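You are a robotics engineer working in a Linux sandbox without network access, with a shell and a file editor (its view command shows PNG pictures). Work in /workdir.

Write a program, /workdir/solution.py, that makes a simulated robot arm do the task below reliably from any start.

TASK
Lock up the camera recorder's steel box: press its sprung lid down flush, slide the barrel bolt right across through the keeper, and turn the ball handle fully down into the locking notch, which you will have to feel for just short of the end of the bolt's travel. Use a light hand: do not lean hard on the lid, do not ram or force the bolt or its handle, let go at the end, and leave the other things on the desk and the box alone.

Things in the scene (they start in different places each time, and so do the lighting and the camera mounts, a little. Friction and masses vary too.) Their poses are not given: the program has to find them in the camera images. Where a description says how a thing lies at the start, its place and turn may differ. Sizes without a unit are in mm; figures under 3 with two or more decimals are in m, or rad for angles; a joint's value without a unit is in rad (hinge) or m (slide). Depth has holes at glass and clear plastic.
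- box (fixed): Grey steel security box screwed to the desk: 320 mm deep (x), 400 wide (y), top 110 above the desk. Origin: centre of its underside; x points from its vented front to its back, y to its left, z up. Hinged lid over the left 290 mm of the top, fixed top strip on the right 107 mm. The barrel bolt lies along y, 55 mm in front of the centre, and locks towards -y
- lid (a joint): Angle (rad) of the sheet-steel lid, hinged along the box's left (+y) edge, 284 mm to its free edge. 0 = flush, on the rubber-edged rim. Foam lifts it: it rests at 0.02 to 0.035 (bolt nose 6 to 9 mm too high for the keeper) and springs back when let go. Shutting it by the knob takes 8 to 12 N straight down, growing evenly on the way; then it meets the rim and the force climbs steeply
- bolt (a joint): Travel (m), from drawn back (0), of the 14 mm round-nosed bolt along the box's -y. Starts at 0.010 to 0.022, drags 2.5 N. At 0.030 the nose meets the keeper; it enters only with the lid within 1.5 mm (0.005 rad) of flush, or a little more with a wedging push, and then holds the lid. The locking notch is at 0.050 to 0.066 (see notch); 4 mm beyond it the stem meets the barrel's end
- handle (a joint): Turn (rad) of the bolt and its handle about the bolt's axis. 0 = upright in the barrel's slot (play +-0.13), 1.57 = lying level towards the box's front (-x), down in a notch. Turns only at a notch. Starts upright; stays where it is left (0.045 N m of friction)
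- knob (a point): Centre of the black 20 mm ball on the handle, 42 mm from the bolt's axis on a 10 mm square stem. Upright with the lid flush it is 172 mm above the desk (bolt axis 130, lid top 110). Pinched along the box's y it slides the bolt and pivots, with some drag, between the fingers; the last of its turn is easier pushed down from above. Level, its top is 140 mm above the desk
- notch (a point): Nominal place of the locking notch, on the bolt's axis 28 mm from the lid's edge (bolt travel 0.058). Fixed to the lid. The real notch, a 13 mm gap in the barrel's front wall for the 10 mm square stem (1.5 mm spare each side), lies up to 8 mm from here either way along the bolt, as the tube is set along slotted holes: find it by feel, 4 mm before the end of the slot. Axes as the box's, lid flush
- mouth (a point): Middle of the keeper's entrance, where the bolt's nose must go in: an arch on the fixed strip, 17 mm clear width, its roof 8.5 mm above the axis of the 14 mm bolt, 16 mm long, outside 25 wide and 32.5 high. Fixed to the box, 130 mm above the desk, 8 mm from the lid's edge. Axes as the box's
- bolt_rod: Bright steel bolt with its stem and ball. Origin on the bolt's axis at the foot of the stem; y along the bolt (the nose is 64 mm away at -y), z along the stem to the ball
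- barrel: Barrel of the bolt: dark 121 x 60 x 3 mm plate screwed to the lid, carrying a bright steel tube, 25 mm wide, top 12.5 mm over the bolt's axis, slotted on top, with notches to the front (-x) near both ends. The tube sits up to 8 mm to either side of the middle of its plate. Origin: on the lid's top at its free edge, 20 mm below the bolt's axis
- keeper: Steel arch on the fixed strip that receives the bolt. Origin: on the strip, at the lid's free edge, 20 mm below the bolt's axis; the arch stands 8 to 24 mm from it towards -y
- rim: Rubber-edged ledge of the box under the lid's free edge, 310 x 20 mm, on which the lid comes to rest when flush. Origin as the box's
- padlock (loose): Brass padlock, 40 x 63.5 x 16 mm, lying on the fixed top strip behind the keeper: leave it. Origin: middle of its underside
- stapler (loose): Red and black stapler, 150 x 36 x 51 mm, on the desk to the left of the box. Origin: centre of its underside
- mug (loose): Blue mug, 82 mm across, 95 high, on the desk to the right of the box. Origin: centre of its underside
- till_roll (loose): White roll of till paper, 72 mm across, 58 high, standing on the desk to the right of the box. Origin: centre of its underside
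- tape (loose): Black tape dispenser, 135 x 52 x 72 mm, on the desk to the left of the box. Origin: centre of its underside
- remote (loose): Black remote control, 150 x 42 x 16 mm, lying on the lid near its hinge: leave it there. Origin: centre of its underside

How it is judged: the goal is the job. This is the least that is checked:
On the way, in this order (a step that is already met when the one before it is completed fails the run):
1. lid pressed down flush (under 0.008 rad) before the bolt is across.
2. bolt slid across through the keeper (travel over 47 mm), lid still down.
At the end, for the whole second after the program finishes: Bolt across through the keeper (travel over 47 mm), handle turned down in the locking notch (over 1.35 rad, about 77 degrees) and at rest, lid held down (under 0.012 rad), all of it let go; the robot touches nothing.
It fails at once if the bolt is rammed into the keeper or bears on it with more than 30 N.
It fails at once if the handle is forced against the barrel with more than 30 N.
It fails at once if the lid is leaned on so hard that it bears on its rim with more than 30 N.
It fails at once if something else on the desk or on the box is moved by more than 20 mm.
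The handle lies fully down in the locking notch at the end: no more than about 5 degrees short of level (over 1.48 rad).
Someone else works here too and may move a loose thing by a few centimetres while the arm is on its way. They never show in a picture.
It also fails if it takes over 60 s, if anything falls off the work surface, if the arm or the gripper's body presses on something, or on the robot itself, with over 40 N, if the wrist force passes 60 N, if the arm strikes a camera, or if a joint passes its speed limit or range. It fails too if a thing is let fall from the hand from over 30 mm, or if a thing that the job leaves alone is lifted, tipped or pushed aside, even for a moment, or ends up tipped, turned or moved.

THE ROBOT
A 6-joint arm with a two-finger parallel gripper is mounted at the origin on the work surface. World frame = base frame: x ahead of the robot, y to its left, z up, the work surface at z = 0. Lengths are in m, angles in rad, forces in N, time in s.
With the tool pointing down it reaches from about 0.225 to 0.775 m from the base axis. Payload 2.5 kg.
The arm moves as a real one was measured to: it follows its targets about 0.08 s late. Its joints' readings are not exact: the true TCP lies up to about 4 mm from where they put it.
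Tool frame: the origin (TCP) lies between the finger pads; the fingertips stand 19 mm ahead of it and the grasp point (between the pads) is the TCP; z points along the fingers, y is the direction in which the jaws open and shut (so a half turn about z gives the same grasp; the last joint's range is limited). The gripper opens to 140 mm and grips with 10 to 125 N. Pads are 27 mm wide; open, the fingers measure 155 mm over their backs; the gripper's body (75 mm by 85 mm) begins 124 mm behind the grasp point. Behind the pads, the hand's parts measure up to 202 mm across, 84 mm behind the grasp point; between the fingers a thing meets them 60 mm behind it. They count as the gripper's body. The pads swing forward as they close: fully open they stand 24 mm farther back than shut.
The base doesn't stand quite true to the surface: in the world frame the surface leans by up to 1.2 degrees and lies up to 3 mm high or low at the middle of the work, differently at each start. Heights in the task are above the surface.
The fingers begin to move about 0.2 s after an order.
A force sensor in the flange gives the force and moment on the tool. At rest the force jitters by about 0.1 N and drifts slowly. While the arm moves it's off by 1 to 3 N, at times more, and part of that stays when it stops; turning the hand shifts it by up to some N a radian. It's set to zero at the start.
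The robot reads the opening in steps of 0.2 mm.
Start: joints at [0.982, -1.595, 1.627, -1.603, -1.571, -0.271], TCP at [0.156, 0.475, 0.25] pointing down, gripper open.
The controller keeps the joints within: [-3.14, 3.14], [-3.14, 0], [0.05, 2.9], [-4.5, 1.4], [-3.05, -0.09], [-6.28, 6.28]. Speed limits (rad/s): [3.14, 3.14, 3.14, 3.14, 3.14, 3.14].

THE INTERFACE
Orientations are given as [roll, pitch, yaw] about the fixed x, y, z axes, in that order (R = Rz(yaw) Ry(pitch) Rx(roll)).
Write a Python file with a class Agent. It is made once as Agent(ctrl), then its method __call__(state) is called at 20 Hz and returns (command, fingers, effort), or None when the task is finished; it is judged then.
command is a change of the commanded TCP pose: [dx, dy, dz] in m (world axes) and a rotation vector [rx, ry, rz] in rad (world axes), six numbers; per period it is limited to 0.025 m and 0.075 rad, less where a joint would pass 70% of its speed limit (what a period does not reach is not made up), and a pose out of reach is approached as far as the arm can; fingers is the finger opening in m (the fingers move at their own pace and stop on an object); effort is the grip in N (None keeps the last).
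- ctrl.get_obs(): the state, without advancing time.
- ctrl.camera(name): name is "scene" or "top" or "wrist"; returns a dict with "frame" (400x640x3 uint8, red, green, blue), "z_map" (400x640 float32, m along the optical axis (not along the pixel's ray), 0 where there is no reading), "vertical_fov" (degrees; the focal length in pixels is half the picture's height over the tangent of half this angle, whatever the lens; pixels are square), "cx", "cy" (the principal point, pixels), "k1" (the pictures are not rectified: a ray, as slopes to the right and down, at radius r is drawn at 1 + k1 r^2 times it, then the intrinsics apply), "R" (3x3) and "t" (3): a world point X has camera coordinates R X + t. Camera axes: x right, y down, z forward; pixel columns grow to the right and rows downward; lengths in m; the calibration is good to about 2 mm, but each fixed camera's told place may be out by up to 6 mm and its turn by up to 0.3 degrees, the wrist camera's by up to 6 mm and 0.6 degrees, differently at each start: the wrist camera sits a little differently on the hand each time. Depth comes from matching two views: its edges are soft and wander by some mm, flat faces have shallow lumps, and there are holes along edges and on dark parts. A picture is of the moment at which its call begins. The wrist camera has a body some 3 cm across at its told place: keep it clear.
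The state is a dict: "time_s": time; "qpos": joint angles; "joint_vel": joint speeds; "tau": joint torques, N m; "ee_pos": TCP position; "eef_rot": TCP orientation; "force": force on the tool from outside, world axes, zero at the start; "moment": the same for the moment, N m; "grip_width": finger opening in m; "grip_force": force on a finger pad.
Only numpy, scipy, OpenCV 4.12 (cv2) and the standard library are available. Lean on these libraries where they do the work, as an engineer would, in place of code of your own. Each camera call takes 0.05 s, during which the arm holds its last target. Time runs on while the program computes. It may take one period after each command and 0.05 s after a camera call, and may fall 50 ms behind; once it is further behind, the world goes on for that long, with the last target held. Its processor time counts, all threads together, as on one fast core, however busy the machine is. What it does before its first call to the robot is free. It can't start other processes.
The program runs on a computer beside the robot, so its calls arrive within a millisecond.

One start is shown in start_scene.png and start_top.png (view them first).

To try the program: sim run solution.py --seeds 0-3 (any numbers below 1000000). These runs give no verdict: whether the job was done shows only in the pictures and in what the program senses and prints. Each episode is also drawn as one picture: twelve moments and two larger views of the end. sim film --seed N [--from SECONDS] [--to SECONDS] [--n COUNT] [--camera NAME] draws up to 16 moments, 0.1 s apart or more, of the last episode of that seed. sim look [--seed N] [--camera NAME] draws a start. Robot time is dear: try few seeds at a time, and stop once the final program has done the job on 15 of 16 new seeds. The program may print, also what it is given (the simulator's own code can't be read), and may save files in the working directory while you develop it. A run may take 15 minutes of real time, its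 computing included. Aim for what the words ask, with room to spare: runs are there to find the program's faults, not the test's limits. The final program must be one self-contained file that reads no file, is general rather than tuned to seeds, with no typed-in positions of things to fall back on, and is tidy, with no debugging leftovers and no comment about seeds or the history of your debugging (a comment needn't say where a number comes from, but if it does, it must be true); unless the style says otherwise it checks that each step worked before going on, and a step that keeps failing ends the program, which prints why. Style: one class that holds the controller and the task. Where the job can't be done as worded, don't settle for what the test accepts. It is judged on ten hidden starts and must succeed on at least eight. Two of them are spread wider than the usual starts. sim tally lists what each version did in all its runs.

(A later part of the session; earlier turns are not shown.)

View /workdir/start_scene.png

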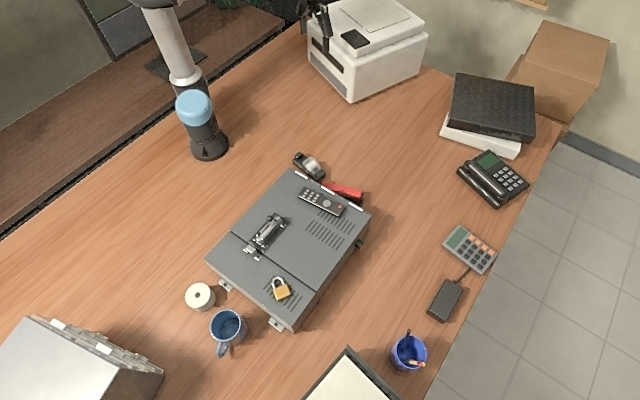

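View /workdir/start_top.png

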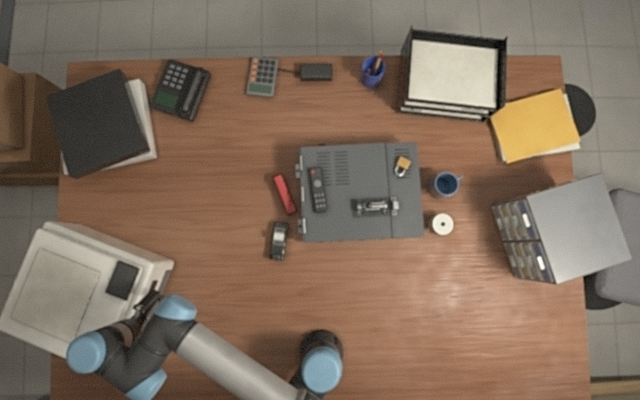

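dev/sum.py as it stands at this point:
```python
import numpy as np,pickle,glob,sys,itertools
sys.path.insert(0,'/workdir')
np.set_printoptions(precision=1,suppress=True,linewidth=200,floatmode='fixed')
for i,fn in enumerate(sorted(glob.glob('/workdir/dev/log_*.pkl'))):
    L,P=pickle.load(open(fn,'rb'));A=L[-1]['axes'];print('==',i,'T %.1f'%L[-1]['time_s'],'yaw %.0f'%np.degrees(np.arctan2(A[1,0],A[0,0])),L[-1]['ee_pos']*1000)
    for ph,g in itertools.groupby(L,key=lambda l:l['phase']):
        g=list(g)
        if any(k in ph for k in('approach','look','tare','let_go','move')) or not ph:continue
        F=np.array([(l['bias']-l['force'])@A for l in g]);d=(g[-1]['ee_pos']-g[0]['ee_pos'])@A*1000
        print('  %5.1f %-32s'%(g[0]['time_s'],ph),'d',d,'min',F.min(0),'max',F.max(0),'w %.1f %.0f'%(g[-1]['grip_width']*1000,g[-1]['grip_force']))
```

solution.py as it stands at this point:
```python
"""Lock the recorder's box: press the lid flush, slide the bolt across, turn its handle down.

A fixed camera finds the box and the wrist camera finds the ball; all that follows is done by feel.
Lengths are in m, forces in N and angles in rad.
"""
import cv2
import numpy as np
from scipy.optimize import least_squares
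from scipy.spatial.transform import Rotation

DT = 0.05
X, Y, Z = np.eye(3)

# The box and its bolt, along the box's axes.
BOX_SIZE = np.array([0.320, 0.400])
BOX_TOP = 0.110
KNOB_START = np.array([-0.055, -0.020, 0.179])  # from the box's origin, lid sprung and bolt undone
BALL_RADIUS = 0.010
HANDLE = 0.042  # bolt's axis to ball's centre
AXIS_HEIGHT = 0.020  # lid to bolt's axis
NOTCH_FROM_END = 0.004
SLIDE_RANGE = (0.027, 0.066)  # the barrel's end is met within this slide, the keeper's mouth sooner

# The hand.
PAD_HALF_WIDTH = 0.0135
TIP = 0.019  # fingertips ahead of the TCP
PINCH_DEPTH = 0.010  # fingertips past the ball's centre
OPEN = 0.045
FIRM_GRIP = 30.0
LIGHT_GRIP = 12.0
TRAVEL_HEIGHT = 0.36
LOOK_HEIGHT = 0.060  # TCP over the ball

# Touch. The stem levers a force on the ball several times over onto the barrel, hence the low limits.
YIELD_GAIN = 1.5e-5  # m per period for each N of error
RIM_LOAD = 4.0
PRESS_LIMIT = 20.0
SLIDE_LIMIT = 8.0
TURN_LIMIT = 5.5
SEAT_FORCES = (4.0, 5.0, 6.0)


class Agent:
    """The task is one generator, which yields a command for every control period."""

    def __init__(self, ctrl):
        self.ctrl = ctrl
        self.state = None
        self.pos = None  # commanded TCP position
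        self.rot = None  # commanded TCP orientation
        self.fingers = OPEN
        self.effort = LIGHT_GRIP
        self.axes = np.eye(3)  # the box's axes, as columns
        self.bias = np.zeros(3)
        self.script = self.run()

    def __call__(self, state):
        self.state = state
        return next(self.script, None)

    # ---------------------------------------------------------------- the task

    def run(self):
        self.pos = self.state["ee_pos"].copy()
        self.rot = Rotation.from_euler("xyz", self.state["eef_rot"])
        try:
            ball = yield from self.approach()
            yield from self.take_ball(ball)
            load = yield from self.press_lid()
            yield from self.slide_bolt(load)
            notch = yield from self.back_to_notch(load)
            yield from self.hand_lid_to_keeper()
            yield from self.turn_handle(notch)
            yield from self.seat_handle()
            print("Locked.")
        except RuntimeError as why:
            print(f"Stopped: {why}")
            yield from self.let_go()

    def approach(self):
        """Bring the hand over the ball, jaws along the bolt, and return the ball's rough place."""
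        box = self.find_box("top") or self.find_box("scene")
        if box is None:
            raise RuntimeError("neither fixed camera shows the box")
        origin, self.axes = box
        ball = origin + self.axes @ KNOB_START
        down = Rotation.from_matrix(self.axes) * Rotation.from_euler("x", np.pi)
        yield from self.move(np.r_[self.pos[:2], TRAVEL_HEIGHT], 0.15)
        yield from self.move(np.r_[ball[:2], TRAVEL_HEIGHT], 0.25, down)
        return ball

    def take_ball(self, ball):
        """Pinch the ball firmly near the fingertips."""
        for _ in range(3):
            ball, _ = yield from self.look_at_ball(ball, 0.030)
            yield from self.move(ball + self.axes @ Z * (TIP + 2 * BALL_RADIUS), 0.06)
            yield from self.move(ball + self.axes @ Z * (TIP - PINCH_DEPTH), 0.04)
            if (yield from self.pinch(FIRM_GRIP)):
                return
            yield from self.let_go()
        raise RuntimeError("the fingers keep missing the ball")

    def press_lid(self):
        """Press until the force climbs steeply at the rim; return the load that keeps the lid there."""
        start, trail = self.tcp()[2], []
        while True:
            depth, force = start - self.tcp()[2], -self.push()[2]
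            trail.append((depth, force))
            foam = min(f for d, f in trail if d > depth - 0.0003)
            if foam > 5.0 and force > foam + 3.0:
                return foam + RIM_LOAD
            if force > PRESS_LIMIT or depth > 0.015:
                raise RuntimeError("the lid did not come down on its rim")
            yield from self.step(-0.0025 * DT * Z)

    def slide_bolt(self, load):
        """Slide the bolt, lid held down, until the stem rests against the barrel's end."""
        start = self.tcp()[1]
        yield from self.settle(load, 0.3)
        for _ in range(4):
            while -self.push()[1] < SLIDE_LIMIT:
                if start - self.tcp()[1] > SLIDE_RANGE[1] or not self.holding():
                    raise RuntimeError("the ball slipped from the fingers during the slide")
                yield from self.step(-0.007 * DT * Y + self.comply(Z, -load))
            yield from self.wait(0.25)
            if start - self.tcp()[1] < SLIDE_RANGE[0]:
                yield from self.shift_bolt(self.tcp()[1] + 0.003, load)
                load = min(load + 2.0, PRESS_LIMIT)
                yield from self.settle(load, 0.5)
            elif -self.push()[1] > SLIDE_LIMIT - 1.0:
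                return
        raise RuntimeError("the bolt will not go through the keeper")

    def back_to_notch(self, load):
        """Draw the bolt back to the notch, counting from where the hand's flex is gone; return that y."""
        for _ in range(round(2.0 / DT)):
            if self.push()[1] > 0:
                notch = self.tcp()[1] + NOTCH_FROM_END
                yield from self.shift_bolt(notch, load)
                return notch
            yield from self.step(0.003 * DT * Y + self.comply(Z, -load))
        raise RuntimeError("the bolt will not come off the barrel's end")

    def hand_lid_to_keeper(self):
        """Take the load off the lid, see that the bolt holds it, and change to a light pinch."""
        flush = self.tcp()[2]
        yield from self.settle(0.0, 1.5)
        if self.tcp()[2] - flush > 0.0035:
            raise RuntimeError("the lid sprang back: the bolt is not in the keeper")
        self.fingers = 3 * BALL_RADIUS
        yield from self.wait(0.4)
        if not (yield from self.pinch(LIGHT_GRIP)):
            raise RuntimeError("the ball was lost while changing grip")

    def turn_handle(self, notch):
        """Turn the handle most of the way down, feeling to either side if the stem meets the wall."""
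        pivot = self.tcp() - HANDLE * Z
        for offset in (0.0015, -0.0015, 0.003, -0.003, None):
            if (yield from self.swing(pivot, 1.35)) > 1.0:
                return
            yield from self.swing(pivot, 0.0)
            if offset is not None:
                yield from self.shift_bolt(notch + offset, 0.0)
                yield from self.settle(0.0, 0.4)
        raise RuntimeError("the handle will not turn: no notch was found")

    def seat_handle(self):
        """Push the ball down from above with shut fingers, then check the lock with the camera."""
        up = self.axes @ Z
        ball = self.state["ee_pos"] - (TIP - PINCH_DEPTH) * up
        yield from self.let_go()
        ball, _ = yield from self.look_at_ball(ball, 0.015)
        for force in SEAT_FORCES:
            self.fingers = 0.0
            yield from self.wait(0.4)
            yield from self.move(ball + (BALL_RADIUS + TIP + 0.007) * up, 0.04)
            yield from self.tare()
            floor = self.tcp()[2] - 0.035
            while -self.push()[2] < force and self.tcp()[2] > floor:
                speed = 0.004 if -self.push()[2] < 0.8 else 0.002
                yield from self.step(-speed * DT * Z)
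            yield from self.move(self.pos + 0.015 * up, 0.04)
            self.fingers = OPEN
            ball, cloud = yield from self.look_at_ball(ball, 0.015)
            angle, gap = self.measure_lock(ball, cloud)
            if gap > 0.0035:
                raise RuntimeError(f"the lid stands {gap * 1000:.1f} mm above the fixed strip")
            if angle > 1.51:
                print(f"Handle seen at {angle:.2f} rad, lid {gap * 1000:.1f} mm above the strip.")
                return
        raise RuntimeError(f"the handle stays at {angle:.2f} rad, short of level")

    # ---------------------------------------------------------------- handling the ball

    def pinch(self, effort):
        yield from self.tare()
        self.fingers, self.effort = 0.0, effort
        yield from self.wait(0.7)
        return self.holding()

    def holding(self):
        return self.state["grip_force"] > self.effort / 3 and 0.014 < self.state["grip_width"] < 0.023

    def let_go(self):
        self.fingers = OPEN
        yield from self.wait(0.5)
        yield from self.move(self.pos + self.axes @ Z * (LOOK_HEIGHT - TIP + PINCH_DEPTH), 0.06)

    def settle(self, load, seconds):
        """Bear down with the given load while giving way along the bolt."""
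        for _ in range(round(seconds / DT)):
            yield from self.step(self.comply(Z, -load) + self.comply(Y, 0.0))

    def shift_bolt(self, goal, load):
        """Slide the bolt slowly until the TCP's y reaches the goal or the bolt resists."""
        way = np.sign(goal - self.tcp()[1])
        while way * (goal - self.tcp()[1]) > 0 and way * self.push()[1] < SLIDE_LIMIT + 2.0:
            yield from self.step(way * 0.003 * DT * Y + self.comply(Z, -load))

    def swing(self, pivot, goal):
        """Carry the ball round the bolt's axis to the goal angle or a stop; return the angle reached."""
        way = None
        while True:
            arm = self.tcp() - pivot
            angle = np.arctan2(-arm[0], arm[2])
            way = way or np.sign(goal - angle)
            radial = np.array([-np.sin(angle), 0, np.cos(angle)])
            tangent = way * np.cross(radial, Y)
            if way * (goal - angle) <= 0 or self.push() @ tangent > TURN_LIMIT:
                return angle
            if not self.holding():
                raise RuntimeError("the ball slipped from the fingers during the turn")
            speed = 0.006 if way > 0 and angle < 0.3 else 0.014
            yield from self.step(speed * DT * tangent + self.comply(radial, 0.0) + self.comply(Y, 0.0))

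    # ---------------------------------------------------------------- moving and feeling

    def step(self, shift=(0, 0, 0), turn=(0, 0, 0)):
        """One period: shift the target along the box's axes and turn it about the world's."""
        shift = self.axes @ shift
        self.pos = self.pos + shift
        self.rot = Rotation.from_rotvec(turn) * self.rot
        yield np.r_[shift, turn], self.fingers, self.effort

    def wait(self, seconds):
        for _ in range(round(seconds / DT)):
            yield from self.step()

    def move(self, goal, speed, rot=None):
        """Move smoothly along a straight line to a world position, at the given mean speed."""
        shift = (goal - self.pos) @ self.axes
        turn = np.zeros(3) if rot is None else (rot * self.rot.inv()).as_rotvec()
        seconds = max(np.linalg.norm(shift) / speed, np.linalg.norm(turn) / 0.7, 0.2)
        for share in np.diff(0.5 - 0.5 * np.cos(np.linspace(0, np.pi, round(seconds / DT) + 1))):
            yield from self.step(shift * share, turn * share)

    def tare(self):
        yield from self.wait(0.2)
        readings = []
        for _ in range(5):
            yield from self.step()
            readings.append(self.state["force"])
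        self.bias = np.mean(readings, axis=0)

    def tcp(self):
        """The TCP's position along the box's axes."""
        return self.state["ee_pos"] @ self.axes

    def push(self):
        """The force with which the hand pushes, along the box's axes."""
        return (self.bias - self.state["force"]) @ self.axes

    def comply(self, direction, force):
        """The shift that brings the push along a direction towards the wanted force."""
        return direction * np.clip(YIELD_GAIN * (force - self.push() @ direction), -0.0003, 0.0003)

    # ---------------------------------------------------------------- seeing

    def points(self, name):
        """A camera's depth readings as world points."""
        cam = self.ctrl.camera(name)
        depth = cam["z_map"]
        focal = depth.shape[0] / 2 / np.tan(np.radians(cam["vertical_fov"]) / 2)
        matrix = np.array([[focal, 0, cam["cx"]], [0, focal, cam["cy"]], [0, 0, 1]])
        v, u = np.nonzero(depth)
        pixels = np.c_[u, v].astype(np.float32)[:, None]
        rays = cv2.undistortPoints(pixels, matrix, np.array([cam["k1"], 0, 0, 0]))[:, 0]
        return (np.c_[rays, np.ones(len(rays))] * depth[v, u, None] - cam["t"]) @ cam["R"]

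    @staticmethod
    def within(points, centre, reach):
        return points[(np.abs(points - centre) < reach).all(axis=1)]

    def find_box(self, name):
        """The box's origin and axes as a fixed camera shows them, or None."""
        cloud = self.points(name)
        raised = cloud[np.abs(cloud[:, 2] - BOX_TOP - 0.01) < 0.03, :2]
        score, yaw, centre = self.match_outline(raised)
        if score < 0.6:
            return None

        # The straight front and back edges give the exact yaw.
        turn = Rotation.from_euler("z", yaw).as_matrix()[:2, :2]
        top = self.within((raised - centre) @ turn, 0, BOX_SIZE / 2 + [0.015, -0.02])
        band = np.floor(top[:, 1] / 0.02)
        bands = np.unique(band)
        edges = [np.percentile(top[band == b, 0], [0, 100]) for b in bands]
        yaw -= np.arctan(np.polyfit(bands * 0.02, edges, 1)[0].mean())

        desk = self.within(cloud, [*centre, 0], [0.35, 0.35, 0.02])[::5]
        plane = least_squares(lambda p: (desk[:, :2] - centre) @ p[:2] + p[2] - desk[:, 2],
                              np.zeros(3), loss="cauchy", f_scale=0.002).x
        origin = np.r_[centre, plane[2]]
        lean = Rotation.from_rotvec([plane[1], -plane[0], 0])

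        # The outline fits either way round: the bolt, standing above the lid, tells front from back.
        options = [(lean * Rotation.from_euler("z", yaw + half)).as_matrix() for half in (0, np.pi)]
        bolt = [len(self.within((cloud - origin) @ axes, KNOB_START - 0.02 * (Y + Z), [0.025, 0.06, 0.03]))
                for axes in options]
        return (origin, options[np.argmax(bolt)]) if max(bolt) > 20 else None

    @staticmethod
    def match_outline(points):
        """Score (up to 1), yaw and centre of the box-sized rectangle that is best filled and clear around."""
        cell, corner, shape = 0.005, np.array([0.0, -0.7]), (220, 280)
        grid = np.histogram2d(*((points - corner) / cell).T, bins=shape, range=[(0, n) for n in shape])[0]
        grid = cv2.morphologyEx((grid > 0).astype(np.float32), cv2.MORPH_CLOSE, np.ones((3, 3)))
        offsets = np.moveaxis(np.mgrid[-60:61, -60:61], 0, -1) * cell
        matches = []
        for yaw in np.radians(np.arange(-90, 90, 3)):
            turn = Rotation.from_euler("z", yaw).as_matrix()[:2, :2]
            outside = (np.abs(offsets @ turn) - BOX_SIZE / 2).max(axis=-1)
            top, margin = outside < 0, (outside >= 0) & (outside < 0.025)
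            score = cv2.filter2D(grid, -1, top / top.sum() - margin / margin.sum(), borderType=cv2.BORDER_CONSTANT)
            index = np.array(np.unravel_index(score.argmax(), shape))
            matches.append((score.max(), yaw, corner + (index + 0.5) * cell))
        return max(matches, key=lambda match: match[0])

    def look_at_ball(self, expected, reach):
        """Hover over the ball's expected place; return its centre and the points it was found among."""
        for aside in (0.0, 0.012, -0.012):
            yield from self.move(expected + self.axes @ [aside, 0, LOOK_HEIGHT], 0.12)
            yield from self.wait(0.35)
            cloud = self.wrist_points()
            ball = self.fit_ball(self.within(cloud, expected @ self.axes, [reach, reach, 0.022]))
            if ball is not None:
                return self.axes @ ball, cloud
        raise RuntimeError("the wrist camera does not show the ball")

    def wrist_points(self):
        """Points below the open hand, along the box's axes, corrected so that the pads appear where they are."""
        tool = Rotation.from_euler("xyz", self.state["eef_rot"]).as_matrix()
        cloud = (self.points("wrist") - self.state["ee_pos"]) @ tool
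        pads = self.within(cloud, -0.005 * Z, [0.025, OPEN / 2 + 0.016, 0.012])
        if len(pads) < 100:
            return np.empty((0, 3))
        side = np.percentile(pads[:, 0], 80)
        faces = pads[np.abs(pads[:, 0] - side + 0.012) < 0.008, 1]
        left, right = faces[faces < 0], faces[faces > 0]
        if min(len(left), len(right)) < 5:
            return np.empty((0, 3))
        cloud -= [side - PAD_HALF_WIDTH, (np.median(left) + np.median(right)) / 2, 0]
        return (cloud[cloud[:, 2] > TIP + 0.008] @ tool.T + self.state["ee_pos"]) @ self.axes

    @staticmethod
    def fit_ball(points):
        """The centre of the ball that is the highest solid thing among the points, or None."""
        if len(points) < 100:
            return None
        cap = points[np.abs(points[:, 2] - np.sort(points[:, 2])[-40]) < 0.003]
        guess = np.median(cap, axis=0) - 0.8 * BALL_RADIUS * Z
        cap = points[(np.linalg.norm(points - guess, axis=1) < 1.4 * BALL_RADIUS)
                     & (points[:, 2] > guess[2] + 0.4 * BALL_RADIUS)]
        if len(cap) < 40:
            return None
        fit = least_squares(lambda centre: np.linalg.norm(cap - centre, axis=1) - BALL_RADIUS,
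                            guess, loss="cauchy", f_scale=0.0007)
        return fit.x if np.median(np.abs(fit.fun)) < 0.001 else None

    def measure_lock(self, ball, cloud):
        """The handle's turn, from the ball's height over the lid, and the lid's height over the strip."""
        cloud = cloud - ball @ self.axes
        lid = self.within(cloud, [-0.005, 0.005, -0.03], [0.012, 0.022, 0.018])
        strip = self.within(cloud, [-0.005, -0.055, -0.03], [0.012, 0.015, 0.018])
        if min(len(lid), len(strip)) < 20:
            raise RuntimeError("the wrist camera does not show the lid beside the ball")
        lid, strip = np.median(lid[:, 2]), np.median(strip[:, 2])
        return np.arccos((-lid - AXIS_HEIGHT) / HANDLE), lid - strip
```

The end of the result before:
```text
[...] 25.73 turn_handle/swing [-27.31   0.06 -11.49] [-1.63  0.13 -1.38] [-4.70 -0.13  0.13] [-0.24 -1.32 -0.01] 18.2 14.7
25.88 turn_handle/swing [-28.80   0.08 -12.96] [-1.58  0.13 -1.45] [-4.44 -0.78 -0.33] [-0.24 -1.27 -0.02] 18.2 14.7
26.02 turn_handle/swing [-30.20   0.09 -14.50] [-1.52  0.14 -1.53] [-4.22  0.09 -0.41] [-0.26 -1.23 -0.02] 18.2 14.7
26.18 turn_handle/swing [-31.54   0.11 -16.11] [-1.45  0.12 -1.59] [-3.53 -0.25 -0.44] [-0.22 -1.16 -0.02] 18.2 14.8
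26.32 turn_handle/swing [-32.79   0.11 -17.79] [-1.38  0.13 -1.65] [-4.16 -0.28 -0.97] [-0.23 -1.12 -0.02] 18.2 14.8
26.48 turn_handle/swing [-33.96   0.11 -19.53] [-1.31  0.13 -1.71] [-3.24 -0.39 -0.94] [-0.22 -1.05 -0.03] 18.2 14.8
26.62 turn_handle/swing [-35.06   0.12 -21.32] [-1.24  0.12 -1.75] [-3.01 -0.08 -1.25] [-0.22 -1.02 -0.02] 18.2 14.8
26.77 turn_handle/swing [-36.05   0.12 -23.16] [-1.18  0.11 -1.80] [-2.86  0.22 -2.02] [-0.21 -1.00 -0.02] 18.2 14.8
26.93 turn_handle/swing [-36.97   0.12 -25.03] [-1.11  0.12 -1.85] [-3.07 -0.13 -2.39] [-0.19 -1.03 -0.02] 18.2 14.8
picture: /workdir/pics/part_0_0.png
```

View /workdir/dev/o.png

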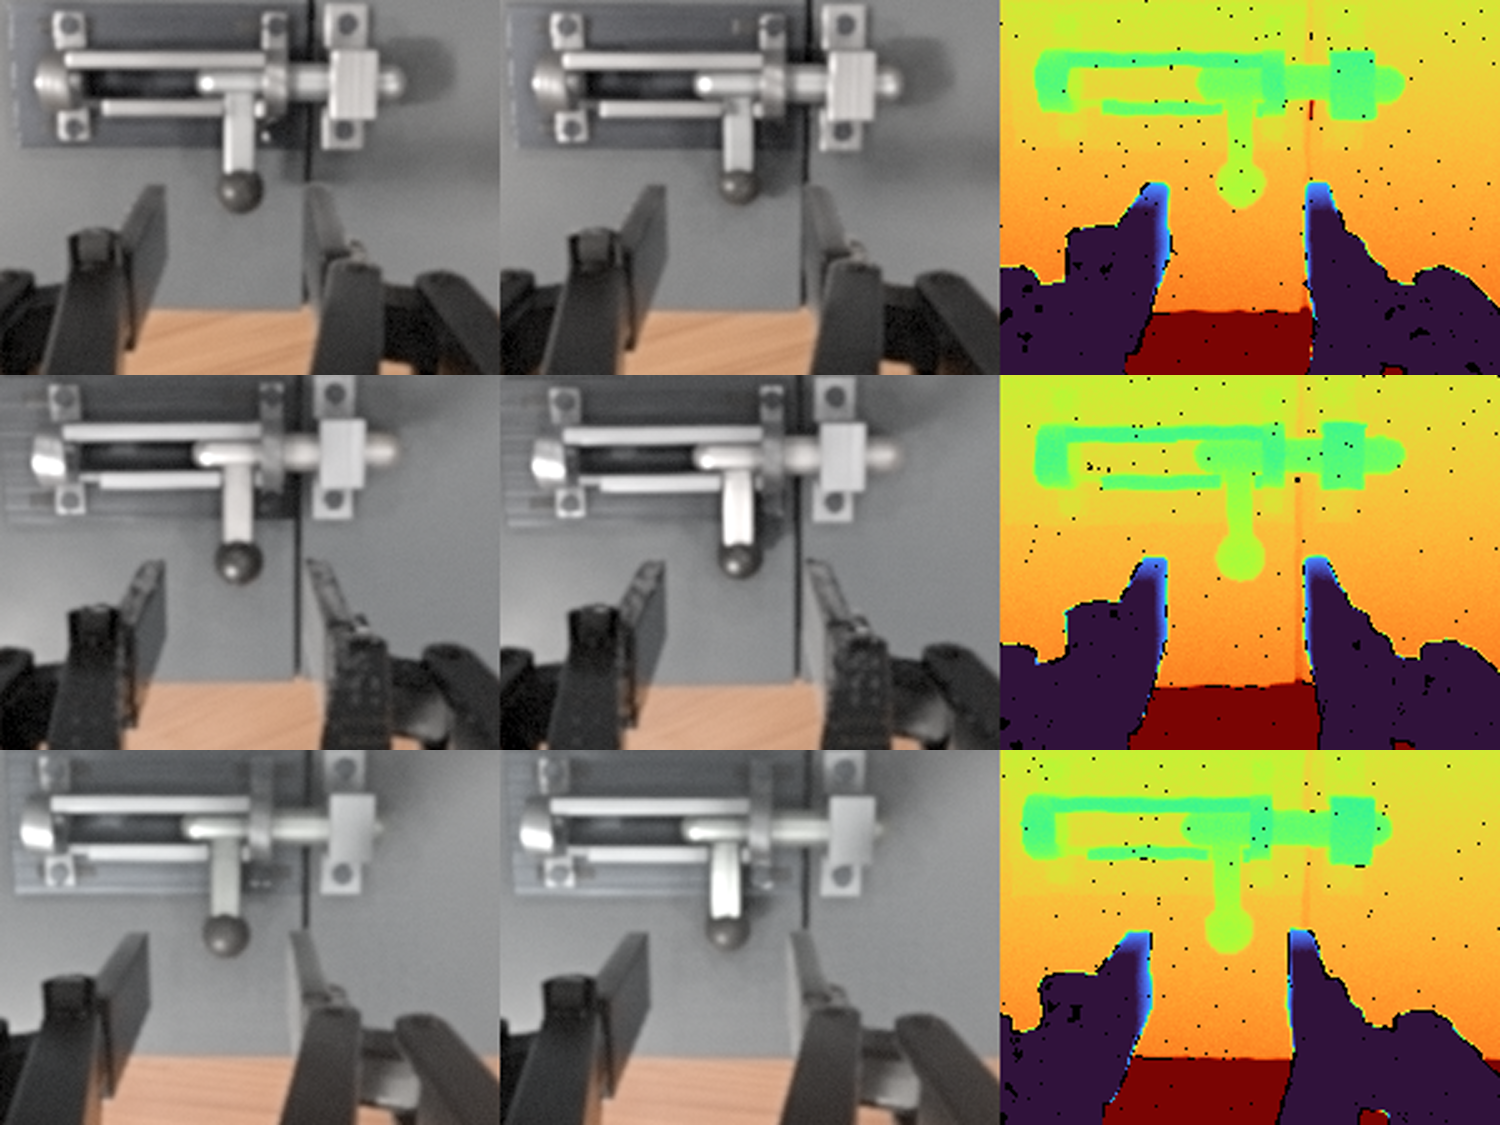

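```bash
cd /workdir; python3 - <<'E'
s=open('solution.py').read()
def rep(a,b):
    global s
    assert s.count(a)==1,a
    s=s.replace(a,b)
rep("LIGHT_GRIP = 12.0","LIGHT_GRIP = 10.0")
rep("TURN_LIMIT = 5.5\n","WALL_LIMIT = 6.0  # while the stem may still meet the barrel's wall\nTURN_LIMIT = 9.0  # once it is in the notch\n")
rep("NOTCH_FROM_END = 0.004\n","NOTCH_FROM_END = 0.004\nIN_NOTCH = 0.35  # a turn that the slot's play does not allow\n")
rep("""            if way * (goal - angle) <= 0 or self.push() @ tangent > TURN_LIMIT:
""","""            speed, limit = (0.006, WALL_LIMIT) if angle < IN_NOTCH else (0.015, TURN_LIMIT)
            if way * (goal - angle) <= 0 or self.push() @ tangent > limit:
""")
rep("            speed = 0.006 if way > 0 and angle < 0.3 else 0.014\n","")
rep("self.swing(pivot, 1.35)","self.swing(pivot, 1.4)")
rep("""                speed = 0.004 if -self.push()[2] < 0.8 else 0.002
                yield from self.step(-speed * DT * Z)
""","""                yield from self.step(-0.0035 * DT * Z)
""")
rep("self.move(np.r_[ball[:2], TRAVEL_HEIGHT], 0.25, down)","self.move(ball + 2 * LOOK_HEIGHT * Z, 0.25, down)")
rep("""            yield from self.wait(0.35)
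""","""            yield from self.wait(0.35)
            self.pos = self.state["ee_pos"].copy()
""")
open('solution.py','w').write(s)
# fault injection: wrong notch distance, and too little load on the lid at first
f=s.replace("NOTCH_FROM_END = 0.004","NOTCH_FROM_END = 0.0068").replace("return foam + RIM_LOAD","return foam - 4.0")
f=f.replace("yield from self.settle(load, 0.3)","yield from self.settle(load, 2.0)")
open('dev/fault.py','w').write(f+open('dev/wrap.py').read())
E
mv dev/log_*.pkl dev/old; sim run dev/fault.py --seeds 3; python3 dev/sum.py
```

```text
seed 3: ran (51.29 s, 0.64 s of it while the program computed)
  peaks (forces smoothed over 0.04 s; joint_speed as a share of its limit): {'wrist_N': 13.87, 'joint_speed': 0.31}
  printed:
    Handle seen at 1.71 rad, lid 1.9 mm above the strip.
    Locked.
seed 3 drawn, picture: /workdir/pics/film_9_3.png
1 run
== 0 T 49.8 yaw -3 [472.1 -54.2 195.1]
    6.4 take_ball/pinch/wait             d [ 0.0 -0.1  0.0] min [-0.5 -0.4 -0.8] max [0.5 0.5 0.0] w 16.8 32
    7.1 press_lid                        d [ 0.5 -0.4 -4.9] min [  0.2   0.2 -12.6] max [ 1.9  3.1 -0.5] w 16.8 33
    9.5 slide_bolt/settle                d [-0.1 -0.1  1.2] min [ -0.7  -0.3 -13.9] max [ 1.9  2.4 -6.9] w 16.8 32
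   11.5 slide_bolt                       d [ -0.2 -41.4  -0.2] min [-1.2 -7.2 -6.9] max [ 0.6 -0.2 -4.7] w 16.8 32
   17.7 slide_bolt/wait                  d [-0.0 -0.1 -0.1] min [ -1.1 -10.5  -4.8] max [-0.7 -9.0 -4.1] w 16.8 32
   17.9 back_to_notch                    d [0.0 1.0 0.2] min [ -1.0 -10.3  -6.0] max [-0.4 -0.1 -4.1] w 16.8 32
   18.8 back_to_notch/shift_bolt         d [ 0.0  6.7 -0.1] min [-0.9  0.7 -5.8] max [ 0.6  3.6 -4.8] w 16.8 32
   21.2 hand_lid_to_keeper/settle        d [-0.2 -0.3  0.5] min [-1.2  0.8 -5.6] max [ 0.3  3.5 -0.5] w 16.8 32
   22.7 hand_lid_to_keeper/wait          d [-0.1 -0.0 -0.1] min [-1.1  0.1 -0.6] max [-0.1  0.8 -0.4] w 29.9 0
   23.6 hand_lid_to_keeper/pinch/wait    d [ 0.0 -0.1  0.0] min [-0.2 -0.5 -0.6] max [0.5 1.0 0.2] w 18.4 13
   24.3 turn_handle/swing                d [-0.3  0.0  0.0] min [-6.7 -1.2 -1.3] max [2.1 1.0 0.9] w 18.4 13
   27.4 turn_handle/shift_bolt           d [ 0.4  1.7 -0.1] min [ 1.9  0.2 -0.2] max [2.6 4.2 1.4] w 18.4 13
   28.2 turn_handle/settle               d [ 0.0  0.0 -0.0] min [ 1.9  2.8 -0.3] max [2.2 4.2 0.4] w 18.4 13
   28.6 turn_handle/swing                d [-0.5 -0.1  0.1] min [-6.8 -0.4 -1.2] max [2.2 2.8 0.8] w 18.4 13
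   31.7 turn_handle/shift_bolt           d [ 0.4 -2.9  0.1] min [ 1.7 -3.6 -1.2] max [2.4 0.4 0.2] w 18.4 13
   32.9 turn_handle/settle               d [-0.0 -0.0 -0.0] min [ 1.4 -3.4 -0.4] max [ 1.9 -2.7  0.1] w 18.4 13
   33.3 turn_handle/swing                d [-43.0   0.0 -34.8] min [-3.3 -2.3 -2.5] max [1.5 1.0 1.7] w 18.4 13
   41.0 seat_handle/wait                 d [-0.0  0.0 -0.0] min [ 0.8 -0.6  0.1] max [ 1.0 -0.1  0.6] w 10.1 0
   42.5 seat_handle                      d [ -0.1  -0.0 -21.7] min [-0.1 -1.3 -3.9] max [2.9 0.2 0.2] w 0.0 2
```

```bash
cd /workdir; python3 - <<'E'
s=open('solution.py').read()
def rep(a,b):
    global s
    assert s.count(a)==1,a
    s=s.replace(a,b)
rep("""        for offset in (0.0015, -0.0015, 0.003, -0.003, None):
            if (yield from self.swing(pivot, 1.4)) > 1.0:
                return
            yield from self.swing(pivot, 0.0)
            if offset is not None:
                yield from self.shift_bolt(notch + offset, 0.0)
                yield from self.settle(0.0, 0.4)
""","""        for offset in (0.0, -0.0015, 0.0015, -0.003, 0.003):
            if offset:
                yield from self.shift_bolt(notch + offset, 0.0)
                yield from self.settle(0.0, 0.4)
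            if (yield from self.swing(pivot, 1.4)) > 1.0:
                return
            yield from self.swing(pivot, 0.0)
""")
rep("""< SLIDE_RANGE[0]:
""","""< SLIDE_RANGE[0]:
                # The nose is caught on the keeper: draw it back and press a little harder.
""")
open('solution.py','w').write(s)
E
sim run solution.py --seeds 100-107
```

```text
seed 100: ran (41.08 s, 1.02 s of it while the program computed)
  peaks (forces smoothed over 0.04 s; joint_speed as a share of its limit): {'wrist_N': 17.24, 'joint_speed': 0.27}
  printed:
    Handle seen at 1.71 rad, lid 1.3 mm above the strip.
    Locked.
seed 101: ran (37.8 s, 0.55 s of it while the program computed)
  peaks (forces smoothed over 0.04 s; joint_speed as a share of its limit): {'wrist_N': 17.69, 'joint_speed': 0.32}
  printed:
    Handle seen at 1.71 rad, lid 1.5 mm above the strip.
    Locked.
seed 102: ran (38.57 s, 1.52 s of it while the program computed)
  peaks (forces smoothed over 0.04 s; joint_speed as a share of its limit): {'wrist_N': 16.08, 'joint_speed': 0.3}
  printed:
    Handle seen at 1.71 rad, lid 0.6 mm above the strip.
    Locked.
seed 103: ran (41.65 s, 0.85 s of it while the program computed)
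  peaks (forces smoothed over 0.04 s; joint_speed as a share of its limit): {'wrist_N': 20.44, 'joint_speed': 0.34}
  printed:
    Handle seen at 1.71 rad, lid 1.0 mm above the strip.
    Locked.
seed 104: ran (38.78 s, 0.62 s of it while the program computed)
  peaks (forces smoothed over 0.04 s; joint_speed as a share of its limit): {'wrist_N': 17.52, 'joint_speed': 0.29}
  printed:
    Handle seen at 1.71 rad, lid 1.2 mm above the strip.
    Locked.
seed 105: ran (39.09 s, 0.49 s of it while the program computed)
  peaks (forces smoothed over 0.04 s; joint_speed as a share of its limit): {'wrist_N': 17.37, 'joint_speed': 0.26}
  printed:
    Handle seen at 1.70 rad, lid 1.1 mm above the strip.
    Locked.
seed 106: ran (41.92 s, 0.47 s of it while the program computed)
  peaks (forces smoothed over 0.04 s; joint_speed as a share of its limit): {'wrist_N': 20.71, 'joint_speed': 0.32}
  printed:
    Handle seen at 1.71 rad, lid 1.7 mm above the strip.
    Locked.
seed 107: ran (40.08 s, 0.53 s of it while the program computed)
  peaks (forces smoothed over 0.04 s; joint_speed as a share of its limit): {'wrist_N': 19.41, 'joint_speed': 0.33}
  printed:
    Handle seen at 1.71 rad, lid 1.9 mm above the strip.
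    Locked.
seed 100 drawn, picture: /workdir/pics/film_17_100.png
seed 101 drawn, picture: /workdir/pics/film_17_101.png
seed 102 drawn, picture: /workdir/pics/film_17_102.png
seed 103 drawn, picture: /workdir/pics/film_17_103.png
seed 104 drawn, picture: /workdir/pics/film_17_104.png
seed 105 drawn, picture: /workdir/pics/film_17_105.png
seed 106 drawn, picture: /workdir/pics/film_17_106.png
seed 107 drawn, picture: /workdir/pics/film_17_107.png
8 run
```

```bash
cd /workdir; sim run solution.py --seeds 108-115; sim tally; python3 - <<'E'
import cv2,glob,numpy as np
fs=sorted(glob.glob('pics/film_*_1[01][0-9].png'),key=lambda f:f[-7:])
W=[];T=[]
for f in fs:
    im=cv2.imread(f);W.append(cv2.resize(im[760:1000,140:460],(400,300)));T.append(np.hstack([im[0:225,0:300],im[450:675,900:1200]]))
cv2.imwrite('dev/o.png',np.vstack([np.hstack(W[i:i+4]) for i in range(0,16,4)]))
T=[cv2.resize(np.hstack([t[50:210,60:240],t[50:210,360:540]]),None,fx=1.4,fy=1.4,interpolation=cv2.INTER_CUBIC) for t in T]
cv2.imwrite('dev/o1.png',np.vstack([np.hstack(T[i:i+4]) for i in range(0,16,4)]))
E
```

View /workdir/dev/o.png

View /workdir/dev/o1.png

```text
seed 108: ran (39.45 s, 1.55 s of it while the program computed)
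  peaks (forces smoothed over 0.04 s; joint_speed as a share of its limit): {'wrist_N': 20.49, 'joint_speed': 0.34}
  printed:
    Handle seen at 1.71 rad, lid 1.7 mm above the strip.
    Locked.
seed 109: ran (41.1 s, 1.15 s of it while the program computed)
  peaks (forces smoothed over 0.04 s; joint_speed as a share of its limit): {'wrist_N': 16.35, 'joint_speed': 0.26}
  printed:
    Handle seen at 1.71 rad, lid 1.2 mm above the strip.
    Locked.
seed 110: ran (40.39 s, 1.44 s of it while the program computed)
  peaks (forces smoothed over 0.04 s; joint_speed as a share of its limit): {'wrist_N': 19.74, 'joint_speed': 0.33}
  printed:
    Handle seen at 1.70 rad, lid 1.6 mm above the strip.
    Locked.
seed 111: ran (41.55 s, 2.05 s of it while the program computed)
  peaks (forces smoothed over 0.04 s; joint_speed as a share of its limit): {'wrist_N': 21.36, 'joint_speed': 0.36}
  printed:
    Handle seen at 1.71 rad, lid 1.7 mm above the strip.
    Locked.
seed 112: ran (38.27 s, 0.77 s of it while the program computed)
  peaks (forces smoothed over 0.04 s; joint_speed as a share of its limit): {'wrist_N': 17.72, 'joint_speed': 0.3}
  printed:
    Handle seen at 1.71 rad, lid 1.2 mm above the strip.
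    Locked.
seed 113: ran (39.26 s, 1.66 s of it while the program computed)
  peaks (forces smoothed over 0.04 s; joint_speed as a share of its limit): {'wrist_N': 18.09, 'joint_speed': 0.28}
  printed:
    Handle seen at 1.71 rad, lid 0.8 mm above the strip.
    Locked.
seed 114: ran (38.35 s, 1.0 s of it while the program computed)
  peaks (forces smoothed over 0.04 s; joint_speed as a share of its limit): {'wrist_N': 18.49, 'joint_speed': 0.37}
  printed:
    Handle seen at 1.71 rad, lid 1.5 mm above the strip.
    Locked.
seed 115: ran (38.42 s, 1.42 s of it while the program computed)
  peaks (forces smoothed over 0.04 s; joint_speed as a share of its limit): {'wrist_N': 20.67, 'joint_speed': 0.34}
  printed:
    Handle seen at 1.71 rad, lid 2.0 mm above the strip.
    Locked.
seed 108 drawn, picture: /workdir/pics/film_25_108.png
seed 109 drawn, picture: /workdir/pics/film_25_109.png
seed 110 drawn, picture: /workdir/pics/film_25_110.png
seed 111 drawn, picture: /workdir/pics/film_25_111.png
seed 112 drawn, picture: /workdir/pics/film_25_112.png
seed 113 drawn, picture: /workdir/pics/film_25_113.png
seed 114 drawn, picture: /workdir/pics/film_25_114.png
seed 115 drawn, picture: /workdir/pics/film_25_115.png
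8 run
version 1, dev/grab.py: 1 runs, on seeds 0; peak wrist force 0 N, highest fall 0 mm, largest shift of a thing to be left alone 0 mm
version 2, dev/hover.py: 3 runs, on seeds 0-2; peak wrist force 1 N, highest fall 0 mm, largest shift of a thing to be left alone 0 mm
version 3, dev/logged.py: 1 runs, on seeds 0; peak wrist force 24 N, highest fall 0 mm, largest shift of a thing to be left alone 2 mm
version 4, dev/logged.py: 3 runs, on seeds 0-2; peak wrist force 19 N, highest fall 0 mm, largest shift of a thing to be left alone 2 mm
version 5, dev/fault.py: 1 runs, on seeds 3; peak wrist force 14 N, highest fall 0 mm, largest shift of a thing to be left alone 1 mm
version 6, solution.py as it stands: 16 runs, on seeds 100-115; peak wrist force 21 N, highest fall 0 mm, largest shift of a thing to be left alone 2 mm
```

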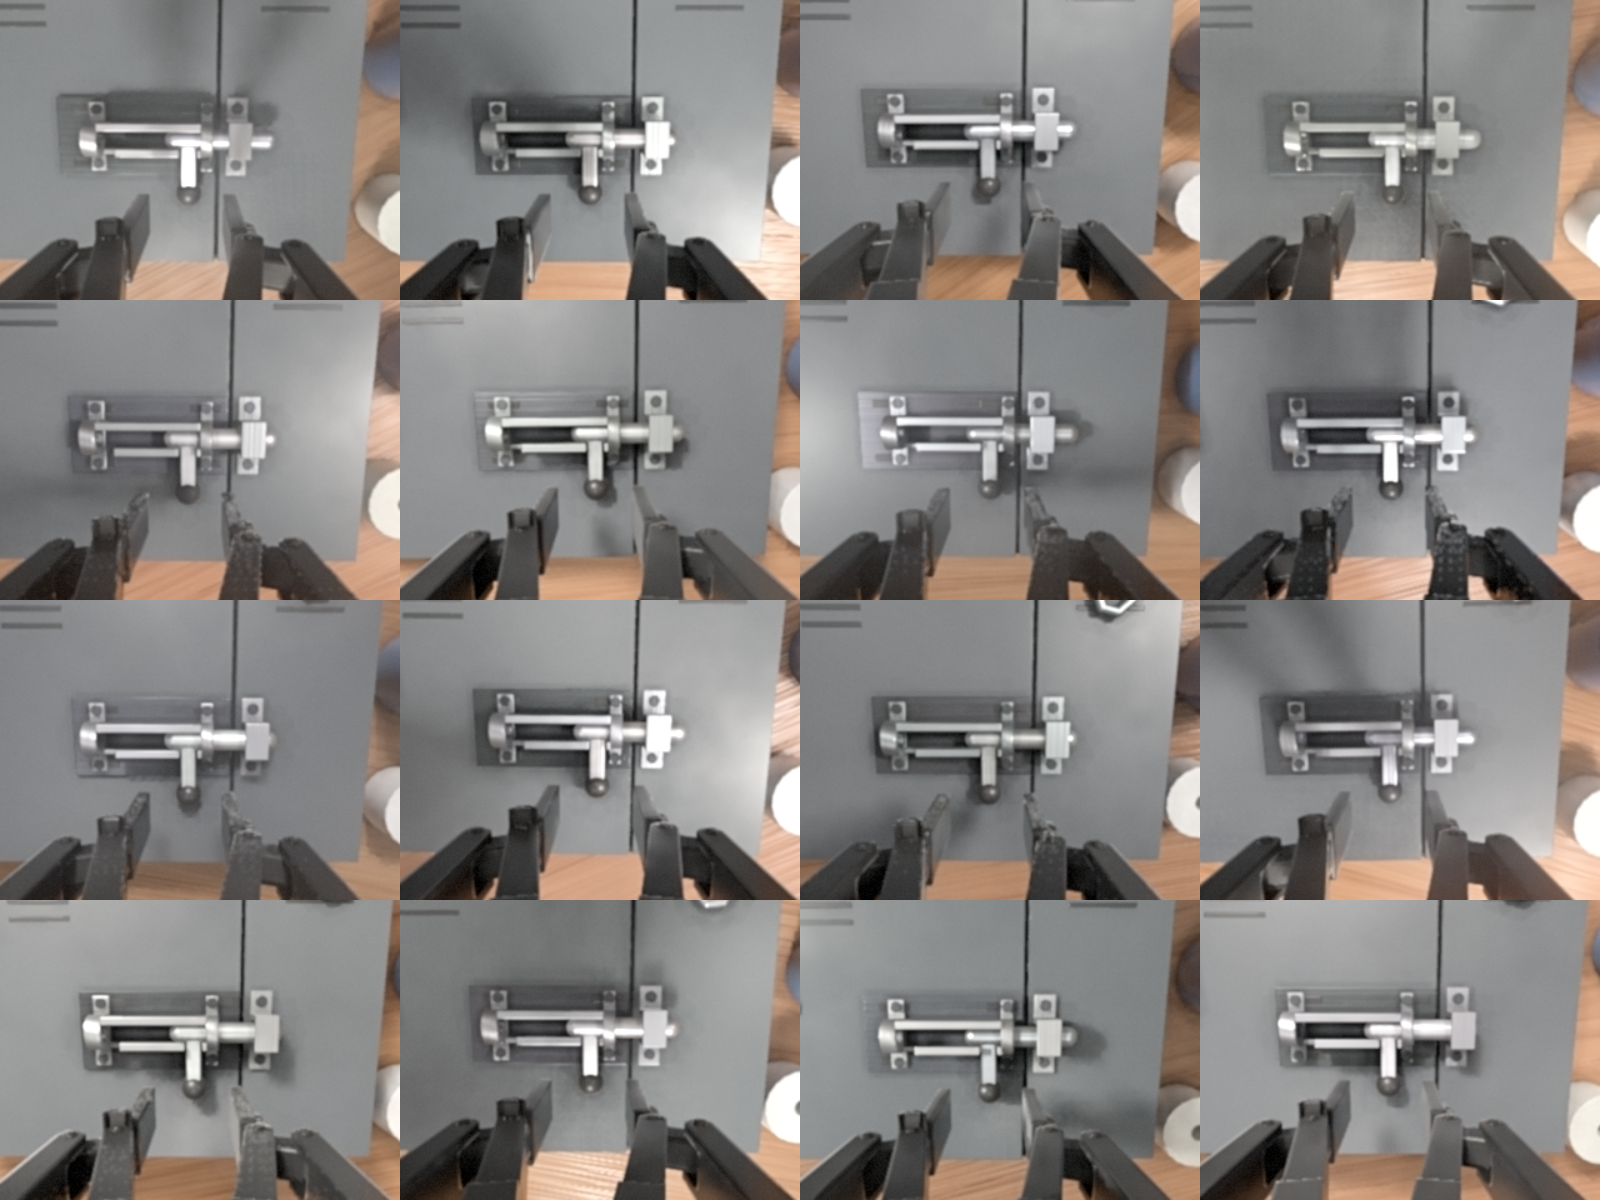

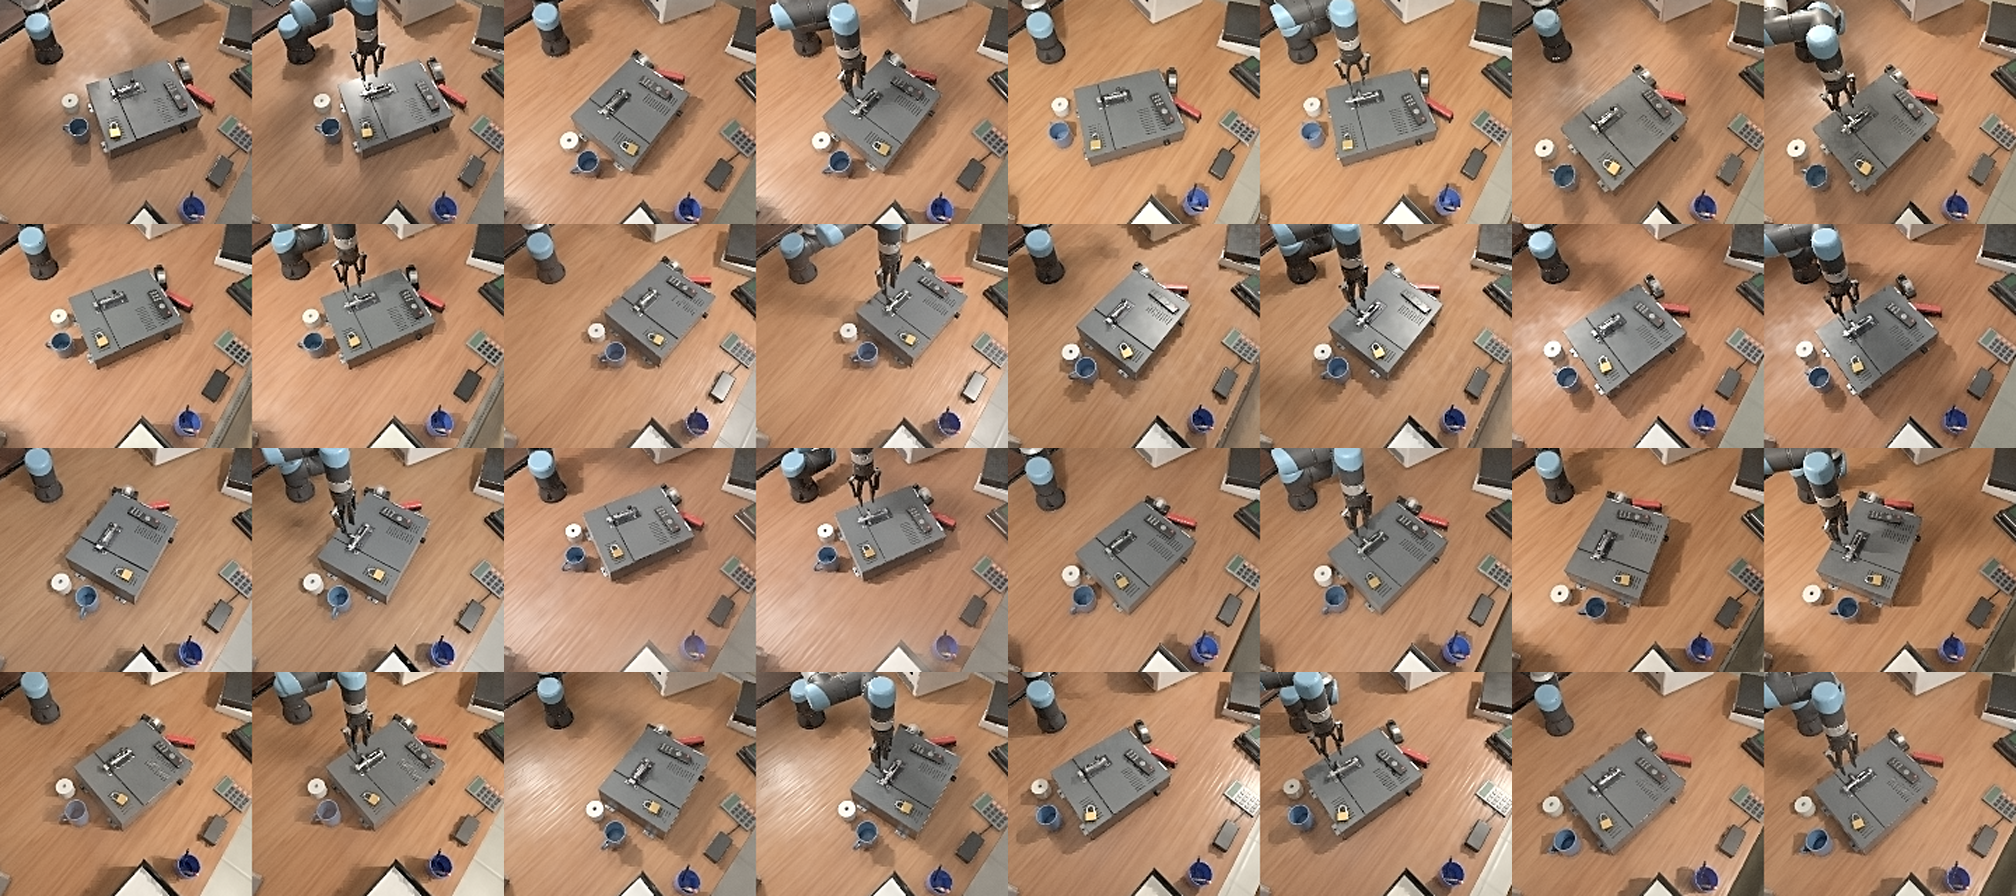

